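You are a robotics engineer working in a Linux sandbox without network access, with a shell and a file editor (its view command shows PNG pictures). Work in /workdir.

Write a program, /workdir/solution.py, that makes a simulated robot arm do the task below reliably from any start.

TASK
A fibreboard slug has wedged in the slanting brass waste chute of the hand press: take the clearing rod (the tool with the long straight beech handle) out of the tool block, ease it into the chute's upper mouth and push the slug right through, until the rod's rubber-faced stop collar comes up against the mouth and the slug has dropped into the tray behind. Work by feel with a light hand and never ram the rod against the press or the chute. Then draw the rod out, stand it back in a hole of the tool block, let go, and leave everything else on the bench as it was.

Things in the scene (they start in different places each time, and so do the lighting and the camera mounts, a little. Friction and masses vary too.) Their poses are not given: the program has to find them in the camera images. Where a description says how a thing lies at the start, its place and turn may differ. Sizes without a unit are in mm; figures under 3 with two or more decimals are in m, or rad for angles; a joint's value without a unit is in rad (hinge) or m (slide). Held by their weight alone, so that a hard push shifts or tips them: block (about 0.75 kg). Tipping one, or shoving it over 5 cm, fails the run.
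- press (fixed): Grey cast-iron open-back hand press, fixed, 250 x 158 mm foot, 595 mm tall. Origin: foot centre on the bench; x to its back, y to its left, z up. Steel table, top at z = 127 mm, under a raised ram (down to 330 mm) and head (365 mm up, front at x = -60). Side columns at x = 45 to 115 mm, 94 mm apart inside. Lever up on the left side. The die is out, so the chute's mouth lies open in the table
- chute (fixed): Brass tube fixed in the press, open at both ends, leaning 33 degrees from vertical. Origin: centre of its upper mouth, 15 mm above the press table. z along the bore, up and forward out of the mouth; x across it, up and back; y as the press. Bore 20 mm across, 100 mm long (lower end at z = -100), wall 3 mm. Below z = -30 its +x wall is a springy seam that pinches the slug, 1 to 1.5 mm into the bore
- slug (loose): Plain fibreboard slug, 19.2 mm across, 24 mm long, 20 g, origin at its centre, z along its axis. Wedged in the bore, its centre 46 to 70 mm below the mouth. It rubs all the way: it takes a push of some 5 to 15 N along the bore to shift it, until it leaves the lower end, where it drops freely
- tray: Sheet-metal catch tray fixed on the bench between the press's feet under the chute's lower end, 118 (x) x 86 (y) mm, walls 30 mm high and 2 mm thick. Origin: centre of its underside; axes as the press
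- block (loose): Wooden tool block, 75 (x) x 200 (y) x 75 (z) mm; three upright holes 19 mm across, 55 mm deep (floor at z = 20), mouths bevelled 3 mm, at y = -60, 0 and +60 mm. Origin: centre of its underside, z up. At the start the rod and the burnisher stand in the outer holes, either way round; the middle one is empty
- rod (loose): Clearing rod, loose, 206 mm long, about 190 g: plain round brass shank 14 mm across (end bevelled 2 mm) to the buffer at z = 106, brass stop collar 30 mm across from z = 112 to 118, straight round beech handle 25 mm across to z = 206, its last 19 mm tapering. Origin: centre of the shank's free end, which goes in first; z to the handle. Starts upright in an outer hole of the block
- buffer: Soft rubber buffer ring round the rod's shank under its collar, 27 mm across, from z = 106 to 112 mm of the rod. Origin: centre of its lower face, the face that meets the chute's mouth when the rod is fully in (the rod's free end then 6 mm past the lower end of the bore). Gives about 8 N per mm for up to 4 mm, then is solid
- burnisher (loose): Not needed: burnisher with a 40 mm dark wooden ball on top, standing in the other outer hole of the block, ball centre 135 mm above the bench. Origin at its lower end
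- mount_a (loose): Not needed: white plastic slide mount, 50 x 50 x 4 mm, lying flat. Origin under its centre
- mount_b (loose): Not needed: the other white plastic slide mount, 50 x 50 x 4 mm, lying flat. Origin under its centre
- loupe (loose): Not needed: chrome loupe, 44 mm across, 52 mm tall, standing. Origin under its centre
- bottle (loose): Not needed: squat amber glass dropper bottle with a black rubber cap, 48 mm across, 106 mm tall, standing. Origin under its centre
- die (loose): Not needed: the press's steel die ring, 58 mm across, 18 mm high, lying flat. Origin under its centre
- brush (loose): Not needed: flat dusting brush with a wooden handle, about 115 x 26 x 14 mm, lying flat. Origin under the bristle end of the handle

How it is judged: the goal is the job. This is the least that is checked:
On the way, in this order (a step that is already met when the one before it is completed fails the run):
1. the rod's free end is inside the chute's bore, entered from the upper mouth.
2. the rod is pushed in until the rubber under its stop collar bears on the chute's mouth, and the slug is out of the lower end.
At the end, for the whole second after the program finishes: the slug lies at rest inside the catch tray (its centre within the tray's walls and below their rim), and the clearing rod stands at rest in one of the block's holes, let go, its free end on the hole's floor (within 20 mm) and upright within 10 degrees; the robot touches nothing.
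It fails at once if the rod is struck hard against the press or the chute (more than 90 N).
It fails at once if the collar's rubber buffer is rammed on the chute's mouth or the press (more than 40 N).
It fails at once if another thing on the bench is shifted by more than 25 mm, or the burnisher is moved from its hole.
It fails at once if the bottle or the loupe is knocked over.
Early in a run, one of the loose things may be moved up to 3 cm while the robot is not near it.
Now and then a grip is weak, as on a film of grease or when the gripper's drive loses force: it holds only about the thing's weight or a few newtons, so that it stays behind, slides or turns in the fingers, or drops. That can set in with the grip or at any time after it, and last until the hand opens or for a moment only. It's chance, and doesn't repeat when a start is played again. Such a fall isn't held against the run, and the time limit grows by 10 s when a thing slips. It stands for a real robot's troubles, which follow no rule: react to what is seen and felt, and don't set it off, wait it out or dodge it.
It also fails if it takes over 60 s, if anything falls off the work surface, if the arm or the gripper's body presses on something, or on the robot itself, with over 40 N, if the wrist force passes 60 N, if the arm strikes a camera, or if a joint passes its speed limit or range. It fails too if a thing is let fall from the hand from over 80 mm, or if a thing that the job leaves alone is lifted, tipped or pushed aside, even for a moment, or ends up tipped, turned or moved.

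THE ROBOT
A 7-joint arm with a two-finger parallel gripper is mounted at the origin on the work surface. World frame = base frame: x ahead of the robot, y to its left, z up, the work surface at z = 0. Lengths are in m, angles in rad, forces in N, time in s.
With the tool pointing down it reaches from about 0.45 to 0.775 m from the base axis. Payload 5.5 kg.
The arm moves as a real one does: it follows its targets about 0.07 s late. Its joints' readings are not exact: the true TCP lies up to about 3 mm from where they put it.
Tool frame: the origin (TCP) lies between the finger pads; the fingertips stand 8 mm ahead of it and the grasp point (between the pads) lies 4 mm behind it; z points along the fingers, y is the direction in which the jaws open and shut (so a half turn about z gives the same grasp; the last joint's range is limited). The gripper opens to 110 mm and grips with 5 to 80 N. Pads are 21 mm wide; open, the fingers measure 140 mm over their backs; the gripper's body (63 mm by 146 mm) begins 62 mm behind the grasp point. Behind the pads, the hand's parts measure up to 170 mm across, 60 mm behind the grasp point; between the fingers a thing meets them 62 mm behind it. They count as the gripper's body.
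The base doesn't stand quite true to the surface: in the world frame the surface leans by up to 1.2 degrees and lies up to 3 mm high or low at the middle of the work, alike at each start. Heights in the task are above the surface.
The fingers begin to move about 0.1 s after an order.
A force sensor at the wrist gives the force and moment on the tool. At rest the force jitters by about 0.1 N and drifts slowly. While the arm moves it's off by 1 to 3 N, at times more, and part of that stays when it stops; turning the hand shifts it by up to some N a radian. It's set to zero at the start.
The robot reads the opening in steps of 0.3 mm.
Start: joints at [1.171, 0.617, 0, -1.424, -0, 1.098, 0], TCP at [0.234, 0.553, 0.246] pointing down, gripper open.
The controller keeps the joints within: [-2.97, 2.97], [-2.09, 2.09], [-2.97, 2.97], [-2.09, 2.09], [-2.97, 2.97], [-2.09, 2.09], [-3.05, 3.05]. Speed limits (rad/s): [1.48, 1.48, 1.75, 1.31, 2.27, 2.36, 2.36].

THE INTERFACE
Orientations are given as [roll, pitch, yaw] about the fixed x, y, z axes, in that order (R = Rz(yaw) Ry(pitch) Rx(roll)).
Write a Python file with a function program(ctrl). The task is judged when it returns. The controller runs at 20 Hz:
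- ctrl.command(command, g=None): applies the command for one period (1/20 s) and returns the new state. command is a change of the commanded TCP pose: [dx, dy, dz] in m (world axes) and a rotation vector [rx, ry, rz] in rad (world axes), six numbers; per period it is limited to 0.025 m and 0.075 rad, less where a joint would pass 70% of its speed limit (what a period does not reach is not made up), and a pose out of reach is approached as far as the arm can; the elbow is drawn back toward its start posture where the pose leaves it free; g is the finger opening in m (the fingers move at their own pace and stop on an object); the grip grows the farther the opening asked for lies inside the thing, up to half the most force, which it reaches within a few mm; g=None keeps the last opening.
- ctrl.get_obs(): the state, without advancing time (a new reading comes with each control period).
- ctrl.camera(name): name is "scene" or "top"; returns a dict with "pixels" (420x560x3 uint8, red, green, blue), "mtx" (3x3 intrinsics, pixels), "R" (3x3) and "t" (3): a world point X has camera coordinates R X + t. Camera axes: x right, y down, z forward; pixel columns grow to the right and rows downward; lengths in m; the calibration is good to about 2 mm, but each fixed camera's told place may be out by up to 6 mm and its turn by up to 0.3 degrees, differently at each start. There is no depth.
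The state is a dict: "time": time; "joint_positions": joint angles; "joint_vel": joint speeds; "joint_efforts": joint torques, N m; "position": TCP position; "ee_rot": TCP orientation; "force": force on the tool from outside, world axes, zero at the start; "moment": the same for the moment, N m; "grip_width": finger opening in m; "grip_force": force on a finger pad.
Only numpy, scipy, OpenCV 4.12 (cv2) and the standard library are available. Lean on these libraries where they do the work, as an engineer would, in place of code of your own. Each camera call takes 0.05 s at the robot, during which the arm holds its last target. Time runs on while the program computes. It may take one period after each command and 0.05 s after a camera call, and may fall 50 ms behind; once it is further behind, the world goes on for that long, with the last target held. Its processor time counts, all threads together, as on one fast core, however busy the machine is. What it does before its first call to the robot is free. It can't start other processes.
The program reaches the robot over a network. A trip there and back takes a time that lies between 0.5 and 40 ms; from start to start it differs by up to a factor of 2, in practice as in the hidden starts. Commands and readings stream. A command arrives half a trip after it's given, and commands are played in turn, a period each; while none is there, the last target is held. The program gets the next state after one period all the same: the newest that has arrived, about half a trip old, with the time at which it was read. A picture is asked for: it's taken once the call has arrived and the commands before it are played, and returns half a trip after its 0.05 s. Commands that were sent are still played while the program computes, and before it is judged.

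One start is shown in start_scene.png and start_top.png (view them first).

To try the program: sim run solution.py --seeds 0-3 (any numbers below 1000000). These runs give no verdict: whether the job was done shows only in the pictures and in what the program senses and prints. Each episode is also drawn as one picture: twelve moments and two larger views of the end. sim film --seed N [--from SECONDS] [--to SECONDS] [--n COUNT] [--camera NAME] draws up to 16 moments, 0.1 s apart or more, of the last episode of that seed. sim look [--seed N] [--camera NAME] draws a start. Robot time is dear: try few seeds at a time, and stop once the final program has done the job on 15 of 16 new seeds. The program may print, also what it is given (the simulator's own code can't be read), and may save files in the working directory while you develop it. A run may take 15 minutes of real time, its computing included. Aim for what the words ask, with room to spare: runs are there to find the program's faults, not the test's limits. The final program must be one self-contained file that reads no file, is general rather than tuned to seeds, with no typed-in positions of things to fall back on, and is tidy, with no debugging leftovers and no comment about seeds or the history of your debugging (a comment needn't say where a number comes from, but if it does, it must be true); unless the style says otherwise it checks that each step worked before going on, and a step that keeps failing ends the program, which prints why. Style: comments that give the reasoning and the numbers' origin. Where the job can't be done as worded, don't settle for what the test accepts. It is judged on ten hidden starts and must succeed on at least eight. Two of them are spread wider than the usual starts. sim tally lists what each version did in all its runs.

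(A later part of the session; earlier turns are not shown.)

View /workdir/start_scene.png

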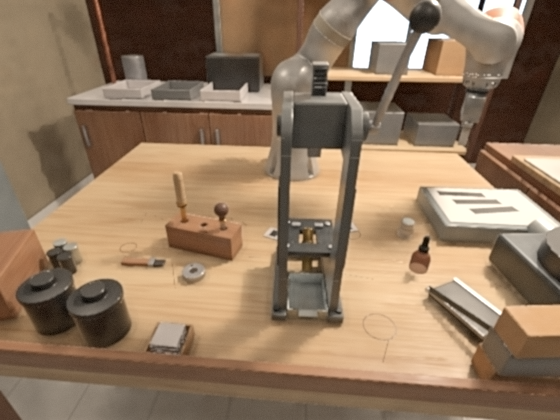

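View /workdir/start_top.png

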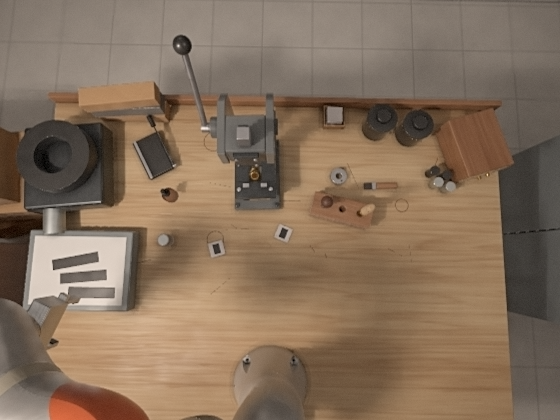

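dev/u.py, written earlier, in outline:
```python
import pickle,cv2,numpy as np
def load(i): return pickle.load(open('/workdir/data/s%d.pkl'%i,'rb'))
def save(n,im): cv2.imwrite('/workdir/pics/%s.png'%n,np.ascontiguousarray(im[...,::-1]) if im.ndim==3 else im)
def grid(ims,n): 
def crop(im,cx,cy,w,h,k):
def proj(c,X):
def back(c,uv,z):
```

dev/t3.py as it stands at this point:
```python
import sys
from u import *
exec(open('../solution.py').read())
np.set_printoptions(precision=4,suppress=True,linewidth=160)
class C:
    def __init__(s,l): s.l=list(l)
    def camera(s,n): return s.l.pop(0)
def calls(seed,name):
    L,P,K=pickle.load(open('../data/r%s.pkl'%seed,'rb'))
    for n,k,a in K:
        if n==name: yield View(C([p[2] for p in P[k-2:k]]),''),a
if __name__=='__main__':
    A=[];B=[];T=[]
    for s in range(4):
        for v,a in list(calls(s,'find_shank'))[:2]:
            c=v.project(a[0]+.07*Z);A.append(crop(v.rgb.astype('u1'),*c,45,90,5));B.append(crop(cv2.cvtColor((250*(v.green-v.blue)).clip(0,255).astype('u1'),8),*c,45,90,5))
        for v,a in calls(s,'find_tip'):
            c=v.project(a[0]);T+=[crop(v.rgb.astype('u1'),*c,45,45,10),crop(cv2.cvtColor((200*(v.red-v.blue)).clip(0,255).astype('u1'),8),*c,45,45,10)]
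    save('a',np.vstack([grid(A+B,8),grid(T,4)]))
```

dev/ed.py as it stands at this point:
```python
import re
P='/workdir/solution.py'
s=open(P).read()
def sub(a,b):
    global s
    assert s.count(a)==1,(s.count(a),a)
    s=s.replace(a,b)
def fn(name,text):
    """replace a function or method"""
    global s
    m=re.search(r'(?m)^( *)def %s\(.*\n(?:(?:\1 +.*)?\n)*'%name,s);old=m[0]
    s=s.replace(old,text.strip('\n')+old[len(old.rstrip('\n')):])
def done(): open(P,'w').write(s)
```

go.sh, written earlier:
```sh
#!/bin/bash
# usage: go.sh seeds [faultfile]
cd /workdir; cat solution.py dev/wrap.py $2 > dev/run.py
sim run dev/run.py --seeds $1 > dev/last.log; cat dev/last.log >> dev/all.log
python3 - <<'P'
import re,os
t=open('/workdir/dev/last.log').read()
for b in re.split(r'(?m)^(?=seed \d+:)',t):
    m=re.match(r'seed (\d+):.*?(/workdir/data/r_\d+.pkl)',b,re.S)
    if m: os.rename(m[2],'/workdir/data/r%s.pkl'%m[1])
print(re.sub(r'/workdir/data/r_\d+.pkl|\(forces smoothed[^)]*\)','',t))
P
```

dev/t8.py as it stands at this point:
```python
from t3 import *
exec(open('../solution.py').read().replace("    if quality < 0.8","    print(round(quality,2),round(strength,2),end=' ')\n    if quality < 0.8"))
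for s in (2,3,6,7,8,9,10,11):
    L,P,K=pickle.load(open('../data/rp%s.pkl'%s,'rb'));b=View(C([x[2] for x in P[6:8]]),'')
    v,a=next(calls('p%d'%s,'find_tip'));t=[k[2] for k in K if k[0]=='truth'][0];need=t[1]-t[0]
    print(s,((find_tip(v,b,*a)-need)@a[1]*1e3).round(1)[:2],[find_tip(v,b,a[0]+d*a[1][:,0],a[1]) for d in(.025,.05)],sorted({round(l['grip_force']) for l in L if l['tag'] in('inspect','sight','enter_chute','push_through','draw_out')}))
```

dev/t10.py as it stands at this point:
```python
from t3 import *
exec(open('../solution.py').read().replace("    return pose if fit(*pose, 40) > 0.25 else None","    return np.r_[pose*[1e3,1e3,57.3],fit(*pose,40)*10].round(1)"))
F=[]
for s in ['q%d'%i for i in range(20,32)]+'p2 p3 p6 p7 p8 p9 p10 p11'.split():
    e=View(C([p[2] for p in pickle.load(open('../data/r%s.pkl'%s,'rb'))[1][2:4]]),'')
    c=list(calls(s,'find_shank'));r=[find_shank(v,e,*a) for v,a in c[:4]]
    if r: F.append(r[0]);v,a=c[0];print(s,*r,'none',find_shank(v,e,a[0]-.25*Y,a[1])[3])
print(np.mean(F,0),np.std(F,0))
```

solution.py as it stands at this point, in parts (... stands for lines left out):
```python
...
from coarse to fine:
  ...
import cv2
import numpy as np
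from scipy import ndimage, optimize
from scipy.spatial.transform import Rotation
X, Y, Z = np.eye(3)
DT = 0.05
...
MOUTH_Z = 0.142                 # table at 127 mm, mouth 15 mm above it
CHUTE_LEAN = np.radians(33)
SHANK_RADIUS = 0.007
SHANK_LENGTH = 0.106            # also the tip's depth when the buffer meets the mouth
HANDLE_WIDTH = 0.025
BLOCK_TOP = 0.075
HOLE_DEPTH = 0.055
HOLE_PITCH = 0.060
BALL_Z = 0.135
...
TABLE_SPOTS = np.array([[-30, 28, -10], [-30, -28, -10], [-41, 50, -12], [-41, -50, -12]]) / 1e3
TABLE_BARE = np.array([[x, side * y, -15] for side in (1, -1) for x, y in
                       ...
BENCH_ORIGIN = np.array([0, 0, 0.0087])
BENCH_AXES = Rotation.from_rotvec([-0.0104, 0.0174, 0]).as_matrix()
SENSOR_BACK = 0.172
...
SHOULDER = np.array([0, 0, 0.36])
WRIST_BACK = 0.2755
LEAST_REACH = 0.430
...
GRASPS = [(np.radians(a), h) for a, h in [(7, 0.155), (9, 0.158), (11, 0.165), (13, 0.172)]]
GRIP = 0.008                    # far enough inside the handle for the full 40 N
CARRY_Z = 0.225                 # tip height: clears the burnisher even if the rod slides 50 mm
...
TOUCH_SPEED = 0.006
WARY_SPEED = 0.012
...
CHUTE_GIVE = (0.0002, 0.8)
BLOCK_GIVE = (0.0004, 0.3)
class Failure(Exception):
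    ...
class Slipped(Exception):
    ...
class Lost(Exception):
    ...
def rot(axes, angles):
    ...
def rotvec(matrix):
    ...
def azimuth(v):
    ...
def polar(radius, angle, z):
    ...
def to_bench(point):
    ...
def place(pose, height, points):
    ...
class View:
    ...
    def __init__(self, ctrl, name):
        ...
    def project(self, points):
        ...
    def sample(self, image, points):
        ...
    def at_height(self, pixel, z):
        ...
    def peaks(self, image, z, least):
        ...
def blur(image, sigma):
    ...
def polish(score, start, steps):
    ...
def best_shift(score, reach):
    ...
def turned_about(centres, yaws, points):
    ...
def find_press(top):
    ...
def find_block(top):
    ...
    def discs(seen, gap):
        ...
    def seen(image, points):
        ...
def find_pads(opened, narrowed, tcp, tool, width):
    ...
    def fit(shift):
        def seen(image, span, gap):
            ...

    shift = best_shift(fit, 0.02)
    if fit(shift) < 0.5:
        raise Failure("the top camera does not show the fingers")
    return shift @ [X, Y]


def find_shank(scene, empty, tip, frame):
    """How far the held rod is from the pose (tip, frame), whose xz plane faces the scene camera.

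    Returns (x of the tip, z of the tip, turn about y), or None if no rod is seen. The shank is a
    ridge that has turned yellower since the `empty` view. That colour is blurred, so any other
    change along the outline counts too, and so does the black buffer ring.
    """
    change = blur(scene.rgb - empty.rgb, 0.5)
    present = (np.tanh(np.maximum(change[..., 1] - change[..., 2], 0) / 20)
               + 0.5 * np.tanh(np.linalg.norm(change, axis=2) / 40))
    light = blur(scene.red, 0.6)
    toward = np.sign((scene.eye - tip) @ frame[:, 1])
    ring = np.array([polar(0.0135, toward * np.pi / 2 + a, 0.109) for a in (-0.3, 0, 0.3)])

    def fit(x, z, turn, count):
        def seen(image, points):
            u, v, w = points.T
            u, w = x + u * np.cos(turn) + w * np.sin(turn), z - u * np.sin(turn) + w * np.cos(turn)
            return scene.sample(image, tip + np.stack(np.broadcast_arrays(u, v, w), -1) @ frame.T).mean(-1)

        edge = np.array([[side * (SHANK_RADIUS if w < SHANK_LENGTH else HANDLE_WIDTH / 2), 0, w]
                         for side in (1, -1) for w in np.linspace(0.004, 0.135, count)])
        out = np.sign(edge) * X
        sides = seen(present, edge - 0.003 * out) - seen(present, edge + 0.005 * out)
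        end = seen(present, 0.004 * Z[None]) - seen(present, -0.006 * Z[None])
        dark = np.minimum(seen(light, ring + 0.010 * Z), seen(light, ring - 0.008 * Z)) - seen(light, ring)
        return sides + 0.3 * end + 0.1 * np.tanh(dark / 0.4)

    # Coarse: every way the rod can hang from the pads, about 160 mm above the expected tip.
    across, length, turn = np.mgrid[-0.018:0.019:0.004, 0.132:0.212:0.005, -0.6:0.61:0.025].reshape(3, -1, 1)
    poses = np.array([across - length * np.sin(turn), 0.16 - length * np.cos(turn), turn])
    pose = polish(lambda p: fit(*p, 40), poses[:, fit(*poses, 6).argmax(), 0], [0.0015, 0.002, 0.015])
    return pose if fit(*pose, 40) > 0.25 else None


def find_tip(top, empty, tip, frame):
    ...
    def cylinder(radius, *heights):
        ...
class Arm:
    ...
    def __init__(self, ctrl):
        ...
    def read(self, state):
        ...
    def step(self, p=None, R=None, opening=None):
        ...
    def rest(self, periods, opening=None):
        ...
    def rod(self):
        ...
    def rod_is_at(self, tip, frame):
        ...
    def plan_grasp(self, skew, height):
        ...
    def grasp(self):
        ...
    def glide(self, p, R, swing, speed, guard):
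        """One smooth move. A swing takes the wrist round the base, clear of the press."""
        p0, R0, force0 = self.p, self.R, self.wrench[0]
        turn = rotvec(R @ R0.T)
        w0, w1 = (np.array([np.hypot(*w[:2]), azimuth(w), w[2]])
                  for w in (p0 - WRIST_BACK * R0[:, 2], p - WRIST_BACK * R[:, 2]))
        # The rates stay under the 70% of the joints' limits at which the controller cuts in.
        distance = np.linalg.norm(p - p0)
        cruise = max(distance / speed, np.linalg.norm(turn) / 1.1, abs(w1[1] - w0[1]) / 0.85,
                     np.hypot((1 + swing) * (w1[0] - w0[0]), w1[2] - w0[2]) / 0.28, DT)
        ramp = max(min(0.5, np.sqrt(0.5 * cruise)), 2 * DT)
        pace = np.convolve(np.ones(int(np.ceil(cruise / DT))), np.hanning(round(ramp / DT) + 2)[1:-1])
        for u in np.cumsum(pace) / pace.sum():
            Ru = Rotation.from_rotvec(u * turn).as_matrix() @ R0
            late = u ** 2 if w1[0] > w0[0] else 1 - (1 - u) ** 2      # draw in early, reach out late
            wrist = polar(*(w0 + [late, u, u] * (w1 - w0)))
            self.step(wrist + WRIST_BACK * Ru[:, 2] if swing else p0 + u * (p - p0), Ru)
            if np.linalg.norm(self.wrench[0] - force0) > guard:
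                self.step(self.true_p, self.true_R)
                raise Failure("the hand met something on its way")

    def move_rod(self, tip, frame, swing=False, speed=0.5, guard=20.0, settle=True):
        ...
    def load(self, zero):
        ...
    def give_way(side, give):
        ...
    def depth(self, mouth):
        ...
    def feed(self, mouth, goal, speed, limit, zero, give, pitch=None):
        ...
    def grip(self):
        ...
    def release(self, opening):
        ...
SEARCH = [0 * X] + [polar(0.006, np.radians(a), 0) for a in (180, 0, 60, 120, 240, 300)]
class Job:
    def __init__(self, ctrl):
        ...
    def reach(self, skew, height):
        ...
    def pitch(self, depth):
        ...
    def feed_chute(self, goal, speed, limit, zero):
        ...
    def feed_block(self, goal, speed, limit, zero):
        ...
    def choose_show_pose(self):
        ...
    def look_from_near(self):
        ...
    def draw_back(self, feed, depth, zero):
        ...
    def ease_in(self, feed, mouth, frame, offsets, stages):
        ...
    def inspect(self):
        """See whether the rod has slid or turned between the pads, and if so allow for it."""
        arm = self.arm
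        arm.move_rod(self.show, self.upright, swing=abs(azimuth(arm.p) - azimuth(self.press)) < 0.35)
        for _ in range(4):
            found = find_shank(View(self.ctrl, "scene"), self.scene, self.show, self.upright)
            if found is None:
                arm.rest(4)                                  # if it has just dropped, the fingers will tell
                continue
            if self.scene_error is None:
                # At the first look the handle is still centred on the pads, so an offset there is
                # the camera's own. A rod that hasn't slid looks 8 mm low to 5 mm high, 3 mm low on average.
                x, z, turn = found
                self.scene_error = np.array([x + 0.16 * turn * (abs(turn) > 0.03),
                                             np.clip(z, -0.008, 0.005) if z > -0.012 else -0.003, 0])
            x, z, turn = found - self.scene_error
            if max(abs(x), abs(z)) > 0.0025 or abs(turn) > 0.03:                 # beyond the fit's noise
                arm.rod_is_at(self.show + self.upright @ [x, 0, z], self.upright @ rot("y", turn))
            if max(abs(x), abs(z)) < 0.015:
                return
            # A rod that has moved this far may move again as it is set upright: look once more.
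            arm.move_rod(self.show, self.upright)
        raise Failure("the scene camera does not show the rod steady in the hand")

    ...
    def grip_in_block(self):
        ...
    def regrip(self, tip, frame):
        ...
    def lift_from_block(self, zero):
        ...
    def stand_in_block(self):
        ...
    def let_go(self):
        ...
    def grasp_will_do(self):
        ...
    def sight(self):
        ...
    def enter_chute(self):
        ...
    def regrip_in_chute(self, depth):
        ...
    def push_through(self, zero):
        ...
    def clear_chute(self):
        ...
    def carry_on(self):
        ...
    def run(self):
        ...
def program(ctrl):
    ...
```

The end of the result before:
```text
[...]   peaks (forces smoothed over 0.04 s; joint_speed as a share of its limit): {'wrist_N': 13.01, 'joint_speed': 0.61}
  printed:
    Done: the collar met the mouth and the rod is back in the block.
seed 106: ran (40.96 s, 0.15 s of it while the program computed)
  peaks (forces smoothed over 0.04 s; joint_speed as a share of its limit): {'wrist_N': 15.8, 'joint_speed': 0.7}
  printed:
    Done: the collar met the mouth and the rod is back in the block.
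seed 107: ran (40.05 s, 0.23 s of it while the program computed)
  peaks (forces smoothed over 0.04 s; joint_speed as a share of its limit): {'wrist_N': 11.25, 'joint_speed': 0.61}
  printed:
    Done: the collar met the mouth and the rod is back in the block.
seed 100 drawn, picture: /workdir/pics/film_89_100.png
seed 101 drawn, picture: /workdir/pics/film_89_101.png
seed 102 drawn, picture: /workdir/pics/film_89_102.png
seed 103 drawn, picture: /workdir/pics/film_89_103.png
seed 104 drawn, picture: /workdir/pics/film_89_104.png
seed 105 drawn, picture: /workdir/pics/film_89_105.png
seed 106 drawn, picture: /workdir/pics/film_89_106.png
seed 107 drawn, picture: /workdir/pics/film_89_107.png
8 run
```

```bash
cd /workdir; sed -i "s|# The rates stay under the 70% of the joints' limits at which the controller cuts in.|# At these rates a joint seldom reaches 70% of its speed limit, where the controller cuts in.|" solution.py; sim run solution.py --seeds 108-115 | grep -v drawn; sim tally | tail -4; cd dev; python3 - <<'E'
from u import *
import glob
for n,r in(('a',range(100,108)),('b',range(108,116))):
    A=[]
    for s in r:
        im=cv2.imread(glob.glob('../pics/film_*_%d.png'%s)[0])[...,::-1][790:1060,690:1050];im=cv2.resize(im,None,fx=1.7,fy=1.7,interpolation=cv2.INTER_CUBIC);cv2.putText(im,str(s),(5,20),0,.7,(0,255,0),2);A.append(im)
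    save(n,grid(A,3))
E
```

View /workdir/pics/a.png

View /workdir/pics/b.png

```text
seed 108: ran (40.9 s, 0.19 s of it while the program computed)
  peaks (forces smoothed over 0.04 s; joint_speed as a share of its limit): {'wrist_N': 13.73, 'joint_speed': 0.7}
  printed:
    Done: the collar met the mouth and the rod is back in the block.
seed 109: ran (38.78 s, 0.19 s of it while the program computed)
  peaks (forces smoothed over 0.04 s; joint_speed as a share of its limit): {'wrist_N': 18.27, 'joint_speed': 0.56}
  printed:
    Done: the collar met the mouth and the rod is back in the block.
seed 110: ran (41.91 s, 0.17 s of it while the program computed)
  peaks (forces smoothed over 0.04 s; joint_speed as a share of its limit): {'wrist_N': 14.63, 'joint_speed': 0.62}
  printed:
    Done: the collar met the mouth and the rod is back in the block.
seed 111: ran (43.9 s, 0.18 s of it while the program computed)
  peaks (forces smoothed over 0.04 s; joint_speed as a share of its limit): {'wrist_N': 11.32, 'joint_speed': 0.59}
  printed:
    The grip has gone weak: setting the rod down to grip it afresh.
    Done: the collar met the mouth and the rod is back in the block.
seed 112: ran (40.04 s, 0.18 s of it while the program computed)
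  peaks (forces smoothed over 0.04 s; joint_speed as a share of its limit): {'wrist_N': 14.06, 'joint_speed': 0.7}
  printed:
    Done: the collar met the mouth and the rod is back in the block.
seed 113: ran (40.08 s, 0.17 s of it while the program computed)
  peaks (forces smoothed over 0.04 s; joint_speed as a share of its limit): {'wrist_N': 18.74, 'joint_speed': 0.55}
  printed:
    Done: the collar met the mouth and the rod is back in the block.
seed 114: ran (41.17 s, 0.21 s of it while the program computed)
  peaks (forces smoothed over 0.04 s; joint_speed as a share of its limit): {'wrist_N': 16.07, 'joint_speed': 0.62}
  printed:
    Done: the collar met the mouth and the rod is back in the block.
seed 115: ran (16.63 s, 0.17 s of it while the program computed)
  peaks (forces smoothed over 0.04 s; joint_speed as a share of its limit): {'wrist_N': 4.46, 'joint_speed': 0.61}
  printed:
    Stopped: the scene camera does not show the rod steady in the hand.
8 run
version 11, dev/run.py: 8 runs, on seeds 24-31; peak wrist force 24 N, highest fall 187 mm, largest shift of a thing to be left alone 1 mm
version 12, dev/run.py: 5 runs, on seeds 24-25,27,29,31; peak wrist force 20 N, highest fall 19 mm, largest shift of a thing to be left alone 0 mm
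version 13, solution.py: 8 runs, on seeds 100-107; peak wrist force 20 N, highest fall 23 mm, largest shift of a thing to be left alone 0 mm
version 14, solution.py as it stands: 8 runs, on seeds 108-115; peak wrist force 19 N, highest fall 19 mm, largest shift of a thing to be left alone 0 mm
```

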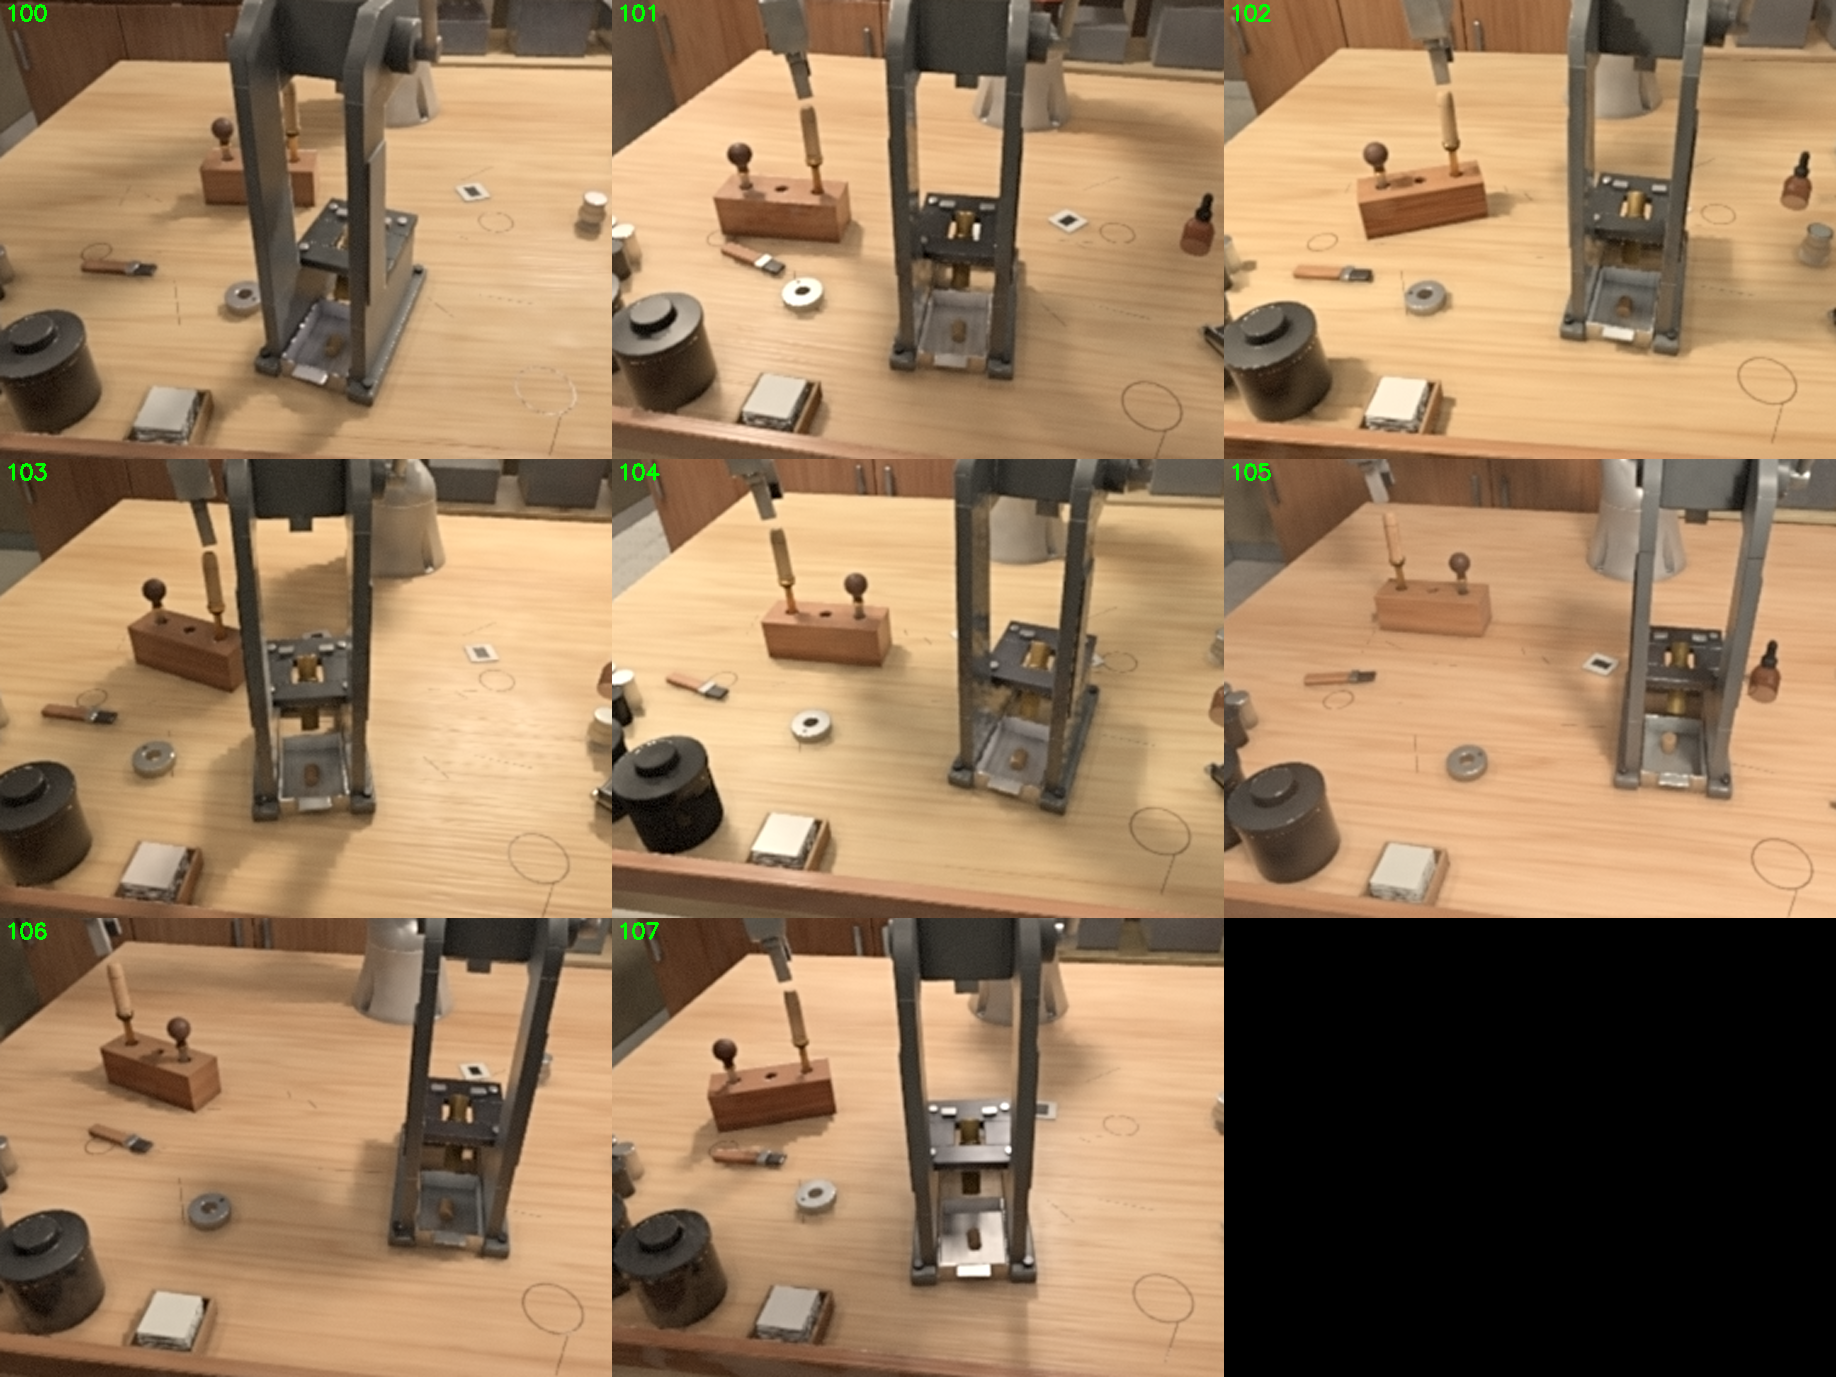

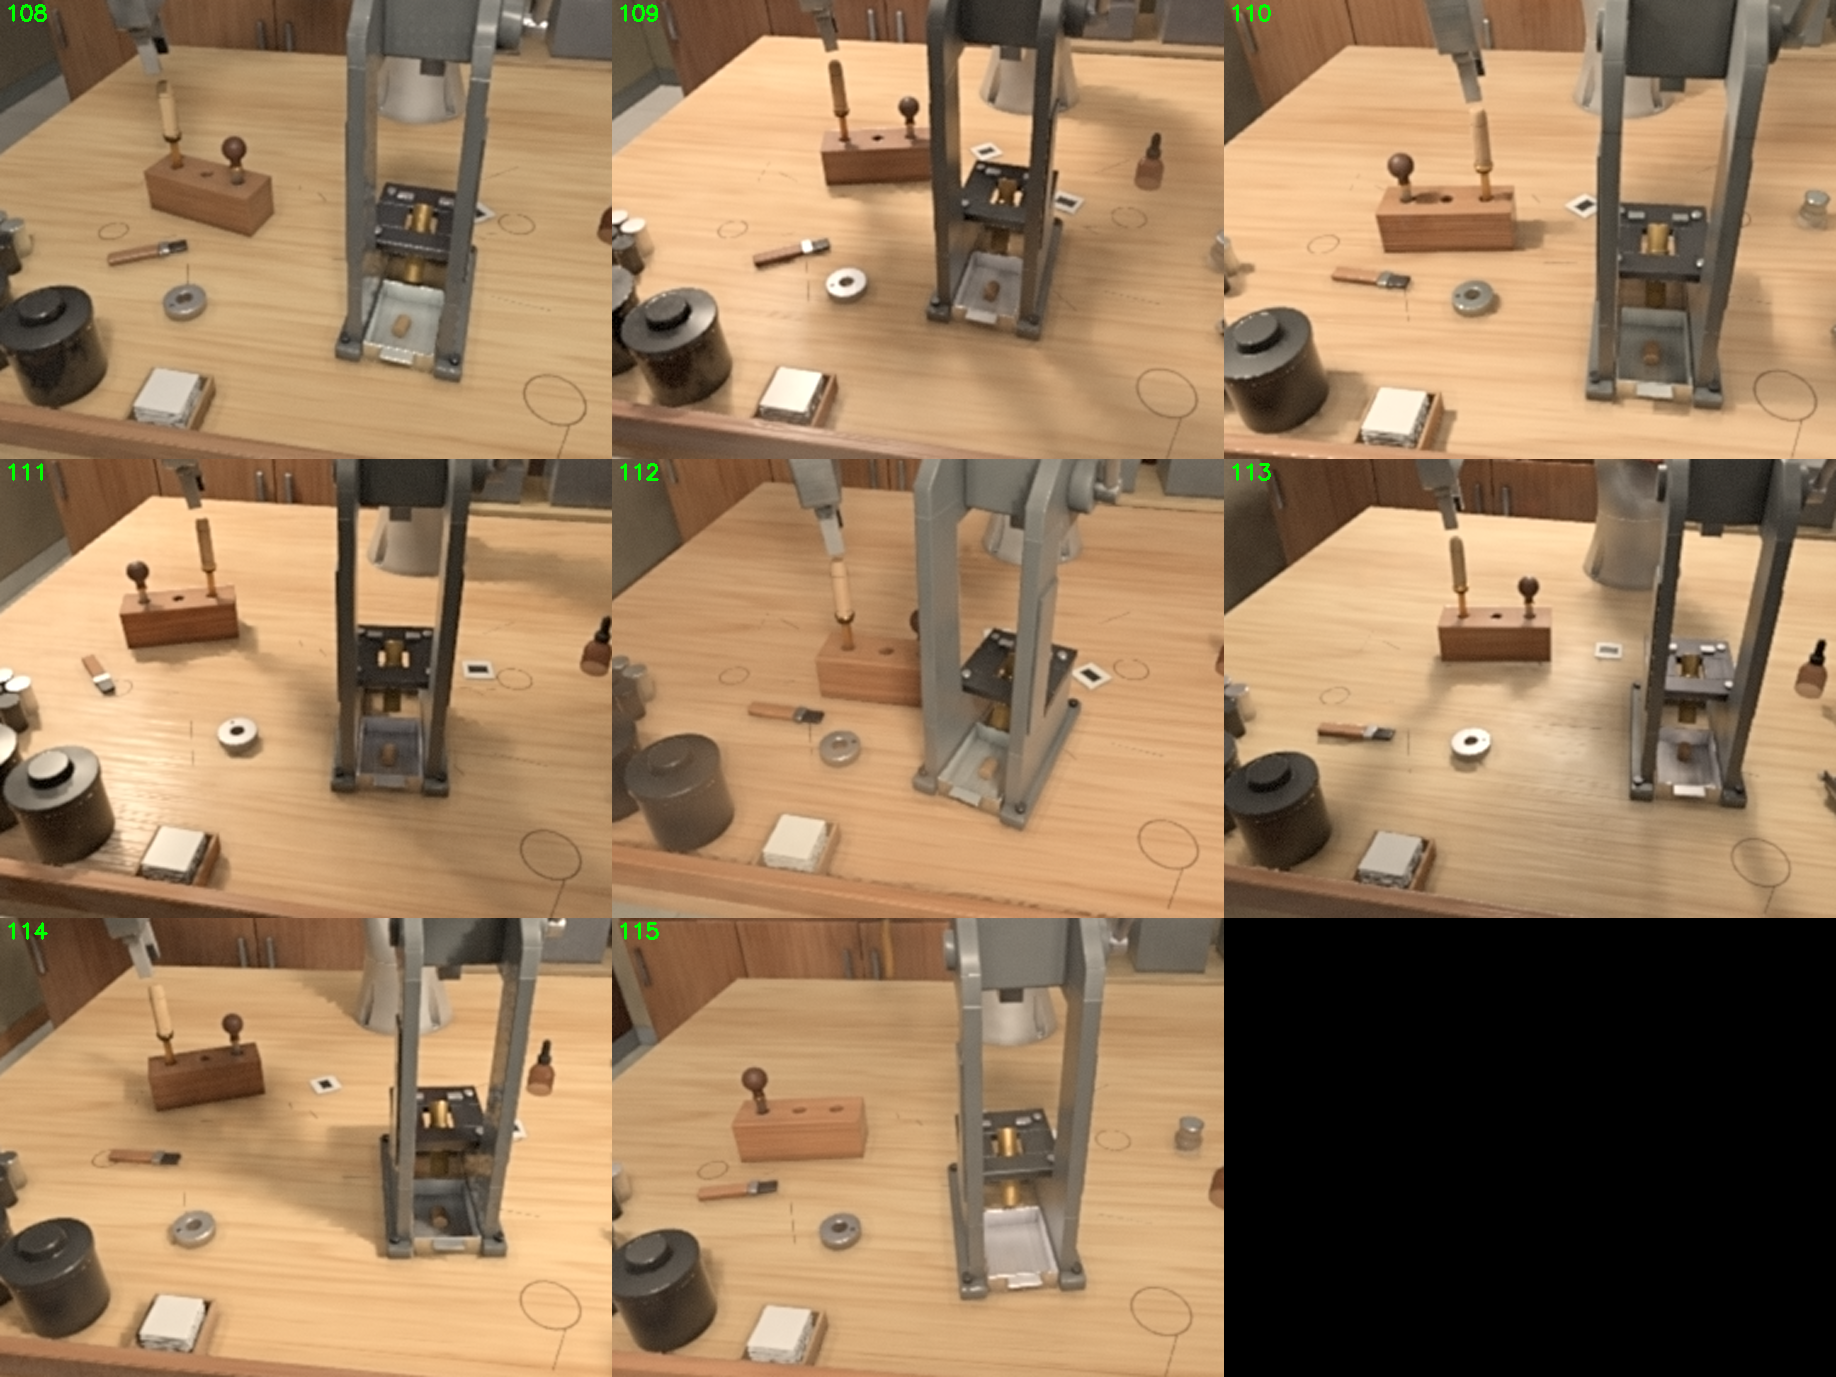

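```bash
cd /workdir/dev; ./go.sh 115; python3 - <<'E'
from t3 import *
exec(open('../solution.py').read().replace("    return pose if fit(*pose, 40) > 0.25 else None","    return np.r_[pose*[1e3,1e3,57.3],fit(*pose,40)*10].round(1)"))
S=[];e=View(C([p[2] for p in pickle.load(open('../data/r115.pkl','rb'))[1][2:4]]),'')
for v,a in list(calls(115,'find_shank'))[:2]:
    print(find_shank(v,e,*a));c=v.project(a[0]+.08*Z);d=v.rgb-e.rgb
    S+=[crop(x.clip(0,255).astype('u1'),*c,70,90,5) for x in(e.rgb,v.rgb,128+2*d,np.dstack([128+3*(d[...,1]-d[...,2])]*3))]
save('a',grid(S,4))
E
```

View /workdir/pics/a.png

```text
seed 115: ran (16.58 s, 0.17 s of it while the program computed)
  peaks : {'wrist_N': 4.47, 'joint_speed': 0.64}
  printed:
      0.0 find_press [0.6586 0.0268 0.2069] cpu 0.17
      0.0 find_block [ 0.5271 -0.3157 -3.0256] cpu 0.57
      6.2 find_block [ 0.527  -0.3157 -3.0249] cpu 0.49
     13.8 find_shank None cpu 0.20
     14.1 find_shank None cpu 0.27
     14.5 find_shank None cpu 0.23
     14.9 find_shank None cpu 0.20
    Stopped: the scene camera does not show the rod steady in the hand.
    qmax [1.17 0.72 0.78 1.99 0.65 1.51 0.84] Fmax (5.6, 12.775) 
seed 115 drawn, picture: /workdir/pics/film_98_115.png
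1 run

[10.2 -1.4 -0.7  2.5]
[16.  -4.9 -3.6  2.3]
```

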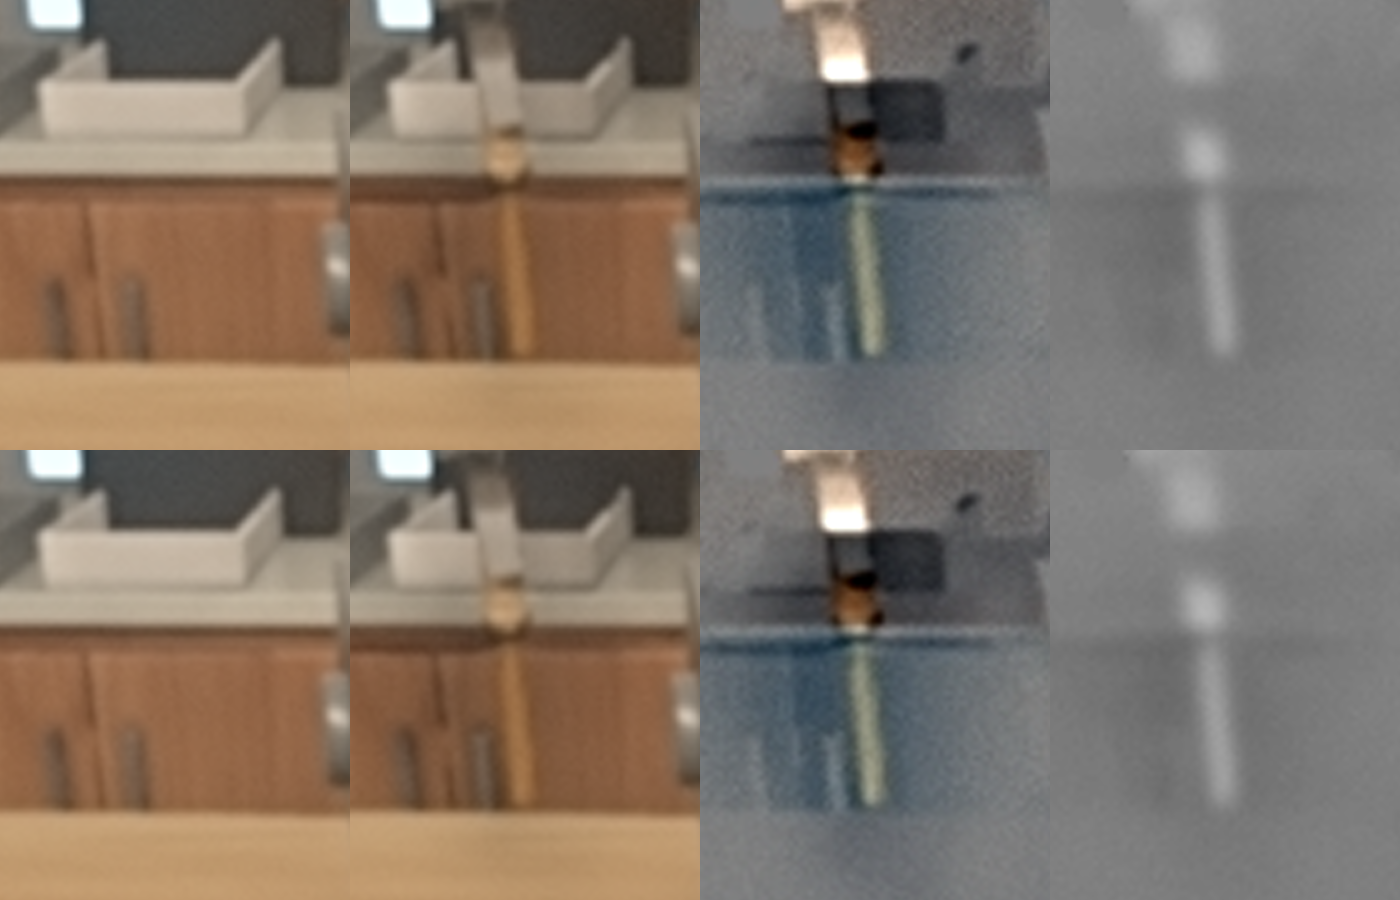

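```bash
cd /workdir/dev; cp ../solution.py old.py; python3 - <<'E'
from ed import *
sub("""    change = blur(scene.rgb - empty.rgb, 0.5)
""","""    change = blur(scene.rgb - empty.rgb, 0.5)
    # The arm also shades the background. The median over four shank widths takes that out.
    change -= cv2.medianBlur(np.clip(change + 128.5, 0, 255).astype(np.uint8), 21) - np.float32(128)
""")
done()
E
cat > t13.py <<'E'
from t3 import *
import glob,time
def get(f):
    G={};exec(open(f).read().replace("    return pose if fit(*pose, 40) > 0.25 else None","    return np.r_[pose*[1e3,1e3,57.3],fit(*pose,40)*10].round(1)"),G);return G['find_shank']
o,n=get('old.py'),get('../solution.py');D=[];N=[];Q=[];F=[]
for f in sorted(glob.glob('../data/r[pq]*.pkl'))+['../data/r%d.pkl'%i for i in(24,25,26,27,29,30,31,115)]:
    s=f[9:-4];e=View(C([p[2] for p in pickle.load(open(f,'rb'))[1][2:4]]),'')
    for k,(v,a) in enumerate(calls(s,'find_shank')):
        r0,r1=o(v,e,*a),n(v,e,*a);Q.append(r1[3])
        if s=='115' or abs(r1-r0)[:3].max()>2.5: print(s,k,r0,r1)
        if s!='115': D.append(r1-r0)
        if k==0: N.append(n(v,e,a[0]-.25*Y,a[1])[3]);F.append(r1)
print(len(D),np.mean(D,0),np.std(D,0),'min score',min(Q),'max empty',max(N),np.mean(F,0),np.std(F,0))
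E
python3 t13.py
```

```text
q29 3 [ 9.4 -4.3  1.2  6.3] [ 6.1 -3.7  4.3  6.6]
24 0 [-1.5 -7.9  1.4  6. ] [ 1.7 -8.2  0.   6.3]
29 2 [ 2.3 -5.4 -0.6  7.5] [-1.2 -4.9  2.3  6.9]
29 3 [ 2.4 -5.6 -0.9  7.2] [-0.2 -5.   1.9  7. ]
115 0 [10.2 -1.4 -0.7  2.5] [10.3 -2.  -1.3  7.1]
115 1 [16.  -4.9 -3.6  2.3] [10.3 -2.  -1.3  6.9]
115 2 [16.9 -2.9 -4.3  2.3] [10.3 -2.  -1.3  7.1]
115 3 [16.5 -3.1 -4.   2.3] [ 9.4 -2.1 -0.8  6.9]
71 [-0.062   0.0859  0.2183  0.2423] [1.0101 0.6172 0.8421 0.3633] min score 5.7 max empty 1.3 [ 1.5385 -3.6615  0.2     7.4462] [3.6148 3.4902 0.6276 0.8186]
```

```bash
cd /workdir/dev; python3 - <<'E'
from ed import *
sub("""    present = (np.tanh(np.maximum(change[..., 1] - change[..., 2], 0) / 20)
               + 0.5 * np.tanh(np.linalg.norm(change, axis=2) / 40))
""","""    present = blur(np.tanh(np.maximum(change[..., 1] - change[..., 2], 0) / 20)
                   + 0.5 * np.tanh(np.linalg.norm(change, axis=2) / 40), 0.6)
""")
sub("""    pose = polish(lambda p: fit(*p, 40), poses[:, fit(*poses, 6).argmax(), 0], [0.0015, 0.002, 0.015])
""","""    pose = poses[:, fit(*poses, 6).argmax(), 0]
    for sign in (1, -1):        # x and turn trade off along a narrow valley, where one descent can stall
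        pose = polish(lambda p: fit(*p, 40), pose, sign * np.array([0.002, 0.002, 0.025]))
""")
done()
E
python3 t13.py
```

```text
q29 1 [-2.3 -1.4  2.4  7.1] [-4.3 -0.9  4.9  6.7]
q29 3 [ 9.4 -4.3  1.2  6.3] [ 6.  -3.7  4.3  6.1]
24 0 [-1.5 -7.9  1.4  6. ] [ 1.1 -7.9  0.2  5.9]
29 3 [ 2.4 -5.6 -0.9  7.2] [-1.2 -5.1  2.5  6.4]
115 0 [10.2 -1.4 -0.7  2.5] [ 9.9 -2.  -1.1  6.6]
115 1 [16.  -4.9 -3.6  2.3] [10.1 -2.  -1.1  6.5]
115 2 [16.9 -2.9 -4.3  2.3] [10.3 -2.  -1.3  6.6]
115 3 [16.5 -3.1 -4.   2.3] [ 9.2 -2.1 -0.6  6.6]
71 [-0.0394  0.1169  0.1789 -0.2394] [1.0328 0.591  0.8963 0.3633] min score 5.3 max empty 1.1 [ 1.5269 -3.6077  0.1923  6.9654] [3.5332 3.5127 0.6214 0.7721]
```

```bash
cd /workdir; sim run solution.py --seeds 115,200-207 | grep -v drawn | sed 's/(forces smoothed[^)]*)//'
```

```text
seed 115: ran (40.92 s, 0.17 s of it while the program computed)
  peaks : {'wrist_N': 13.25, 'joint_speed': 0.64}
  printed:
    Done: the collar met the mouth and the rod is back in the block.
seed 200: ran (39.81 s, 0.2 s of it while the program computed)
  peaks : {'wrist_N': 16.22, 'joint_speed': 0.54}
  printed:
    Done: the collar met the mouth and the rod is back in the block.
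seed 201: ran (46.33 s, 0.17 s of it while the program computed)
  peaks : {'wrist_N': 13.38, 'joint_speed': 0.7}
  printed:
    The grip has gone weak: setting the rod down to grip it afresh.
    Done: the collar met the mouth and the rod is back in the block.
seed 202: ran (39.93 s, 0.17 s of it while the program computed)
  peaks : {'wrist_N': 19.72, 'joint_speed': 0.57}
  printed:
    Done: the collar met the mouth and the rod is back in the block.
seed 203: ran (41.02 s, 0.16 s of it while the program computed)
  peaks : {'wrist_N': 13.9, 'joint_speed': 0.7}
  printed:
    Done: the collar met the mouth and the rod is back in the block.
seed 204: ran (41.13 s, 0.23 s of it while the program computed)
  peaks : {'wrist_N': 13.41, 'joint_speed': 0.63}
  printed:
    Done: the collar met the mouth and the rod is back in the block.
seed 205: ran (39.27 s, 0.17 s of it while the program computed)
  peaks : {'wrist_N': 20.26, 'joint_speed': 0.64}
  printed:
    Done: the collar met the mouth and the rod is back in the block.
seed 206: ran (39.62 s, 0.16 s of it while the program computed)
  peaks : {'wrist_N': 15.56, 'joint_speed': 0.6}
  printed:
    Done: the collar met the mouth and the rod is back in the block.
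seed 207: ran (40.74 s, 0.2 s of it while the program computed)
  peaks : {'wrist_N': 12.45, 'joint_speed': 0.65}
  printed:
    Done: the collar met the mouth and the rod is back in the block.
9 run
```

```bash
cd /workdir; sim run solution.py --seeds 208-215 | grep -v drawn | sed 's/(forces smoothed[^)]*)//'; sim tally | tail -2; cd dev; python3 - <<'E'
from u import *
import glob
A=[]
for s in range(200,216):
    im=cv2.imread(glob.glob('../pics/film_*_%d.png'%s)[0])[...,::-1][790:1060,690:1050];im=cv2.resize(im,None,fx=1.35,fy=1.35,interpolation=cv2.INTER_CUBIC);cv2.putText(im,str(s),(5,20),0,.7,(0,255,0),2);A.append(im)
save('a',grid(A,4))
E
```

View /workdir/pics/a.png

```text
seed 208: ran (46.78 s, 0.17 s of it while the program computed)
  peaks : {'wrist_N': 17.29, 'joint_speed': 0.7}
  printed:
    Done: the collar met the mouth and the rod is back in the block.
seed 209: ran (44.07 s, 0.16 s of it while the program computed)
  peaks : {'wrist_N': 13.38, 'joint_speed': 0.61}
  printed:
    The grip has gone weak: setting the rod down to grip it afresh.
    Done: the collar met the mouth and the rod is back in the block.
seed 210: ran (43.34 s, 0.23 s of it while the program computed)
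  peaks : {'wrist_N': 13.59, 'joint_speed': 0.54}
  printed:
    The grip has gone weak: setting the rod down to grip it afresh.
    Done: the collar met the mouth and the rod is back in the block.
seed 211: ran (39.25 s, 0.19 s of it while the program computed)
  peaks : {'wrist_N': 19.19, 'joint_speed': 0.55}
  printed:
    Done: the collar met the mouth and the rod is back in the block.
seed 212: ran (41.87 s, 0.23 s of it while the program computed)
  peaks : {'wrist_N': 12.68, 'joint_speed': 0.7}
  printed:
    Done: the collar met the mouth and the rod is back in the block.
seed 213: ran (40.29 s, 0.24 s of it while the program computed)
  peaks : {'wrist_N': 15.07, 'joint_speed': 0.63}
  printed:
    Done: the collar met the mouth and the rod is back in the block.
seed 214: ran (39.88 s, 0.2 s of it while the program computed)
  peaks : {'wrist_N': 16.75, 'joint_speed': 0.54}
  printed:
    Done: the collar met the mouth and the rod is back in the block.
seed 215: ran (39.89 s, 0.14 s of it while the program computed)
  peaks : {'wrist_N': 19.92, 'joint_speed': 0.58}
  printed:
    Done: the collar met the mouth and the rod is back in the block.
8 run
version 15, dev/run.py: 1 runs, on seeds 115; peak wrist force 4 N, highest fall 0 mm, largest shift of a thing to be left alone 0 mm
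version 16, solution.py as it stands: 17 runs, on seeds 115,200-215; peak wrist force 20 N, highest fall 22 mm, largest shift of a thing to be left alone 0 mm
```

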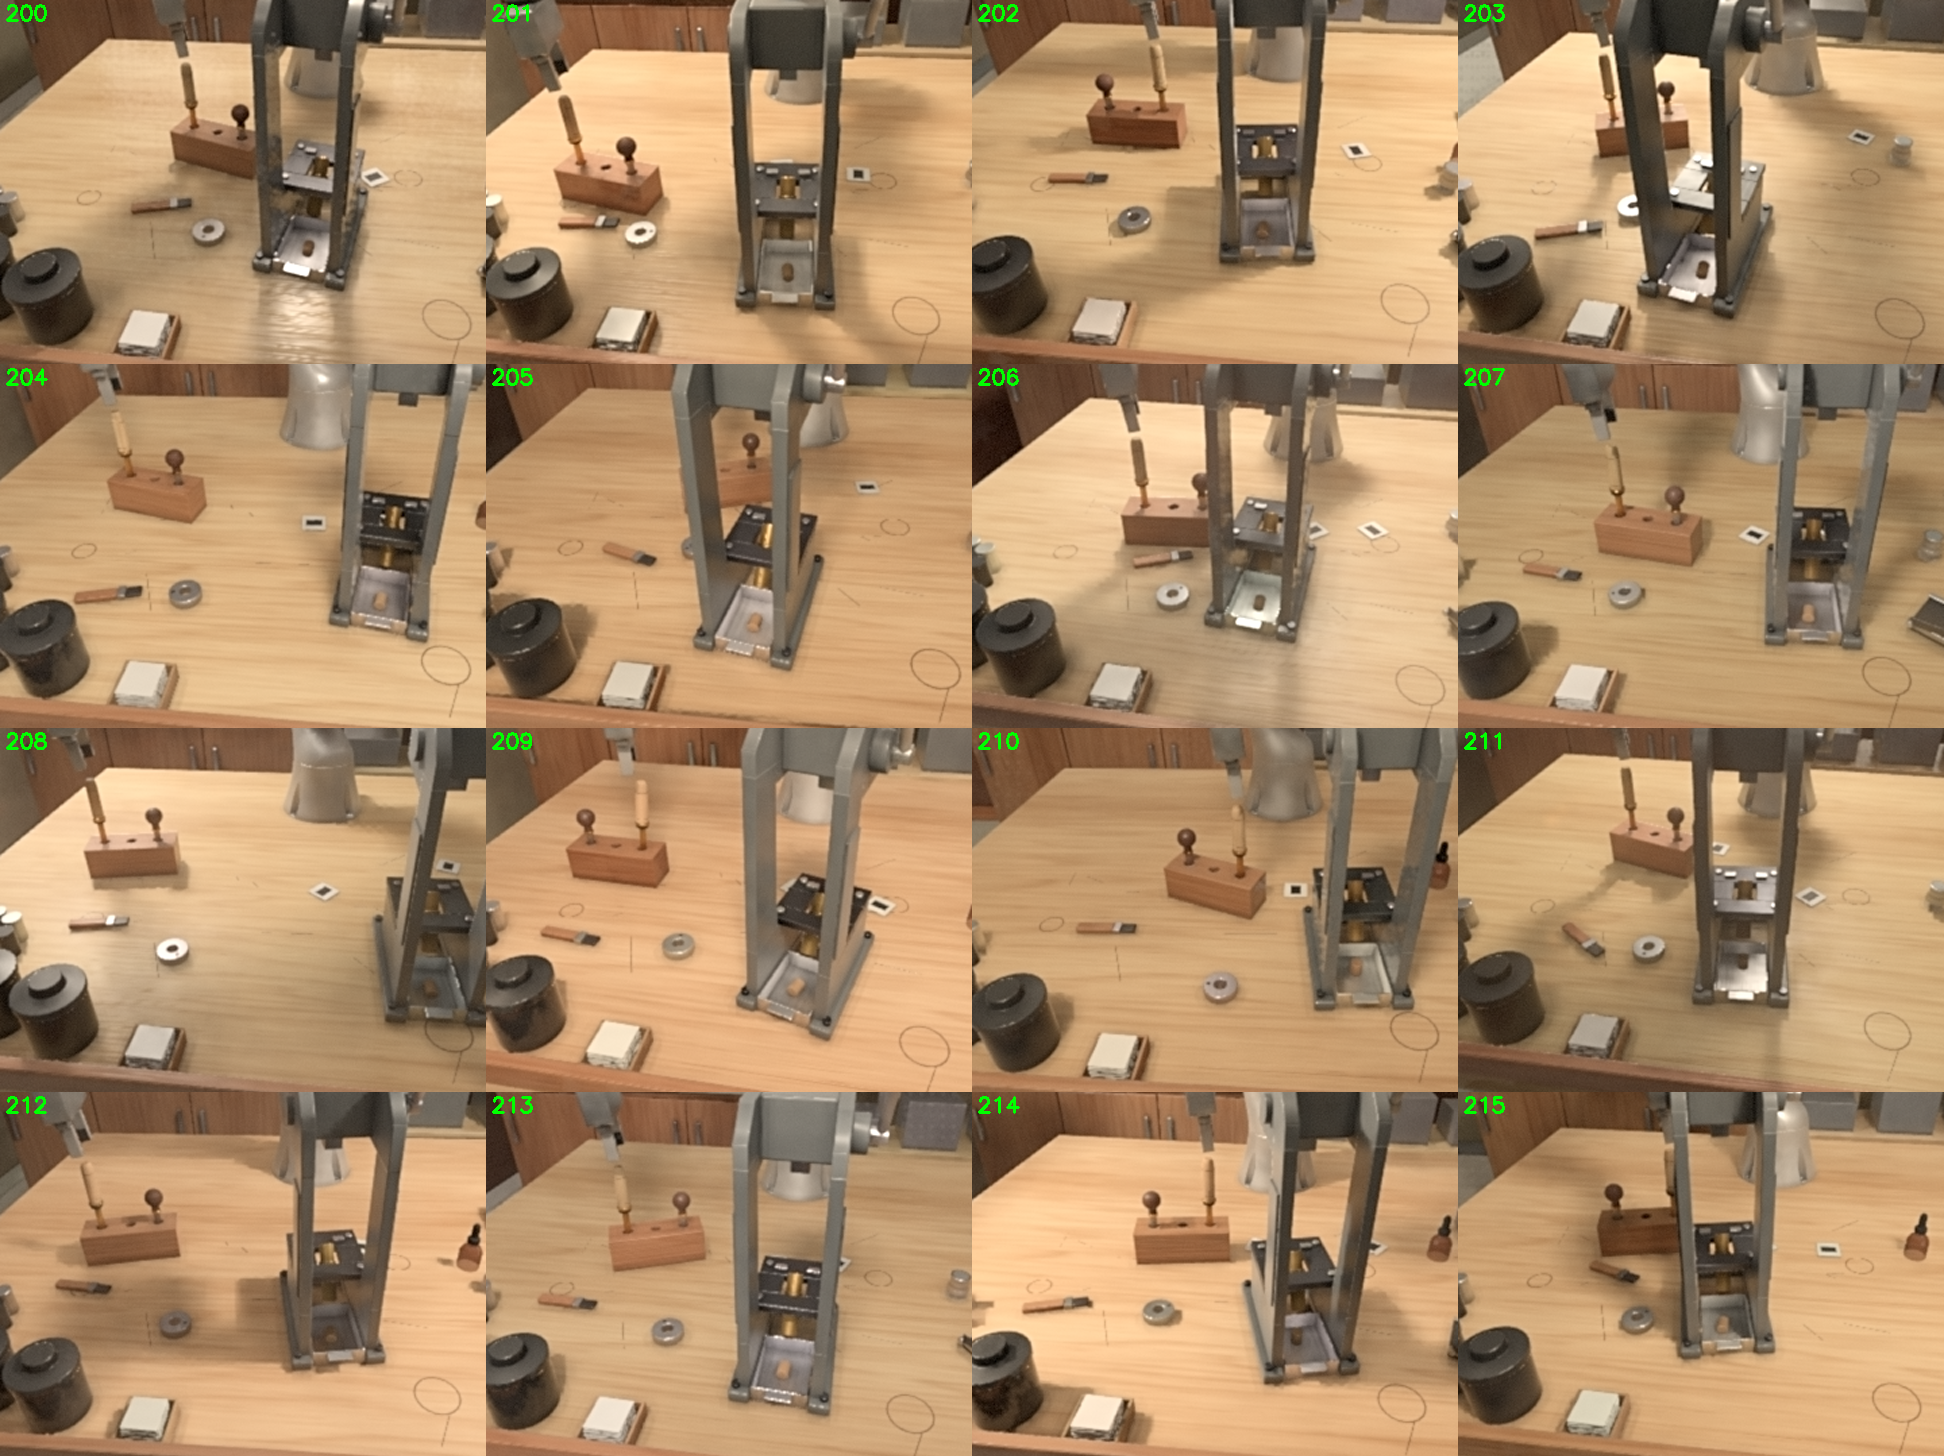

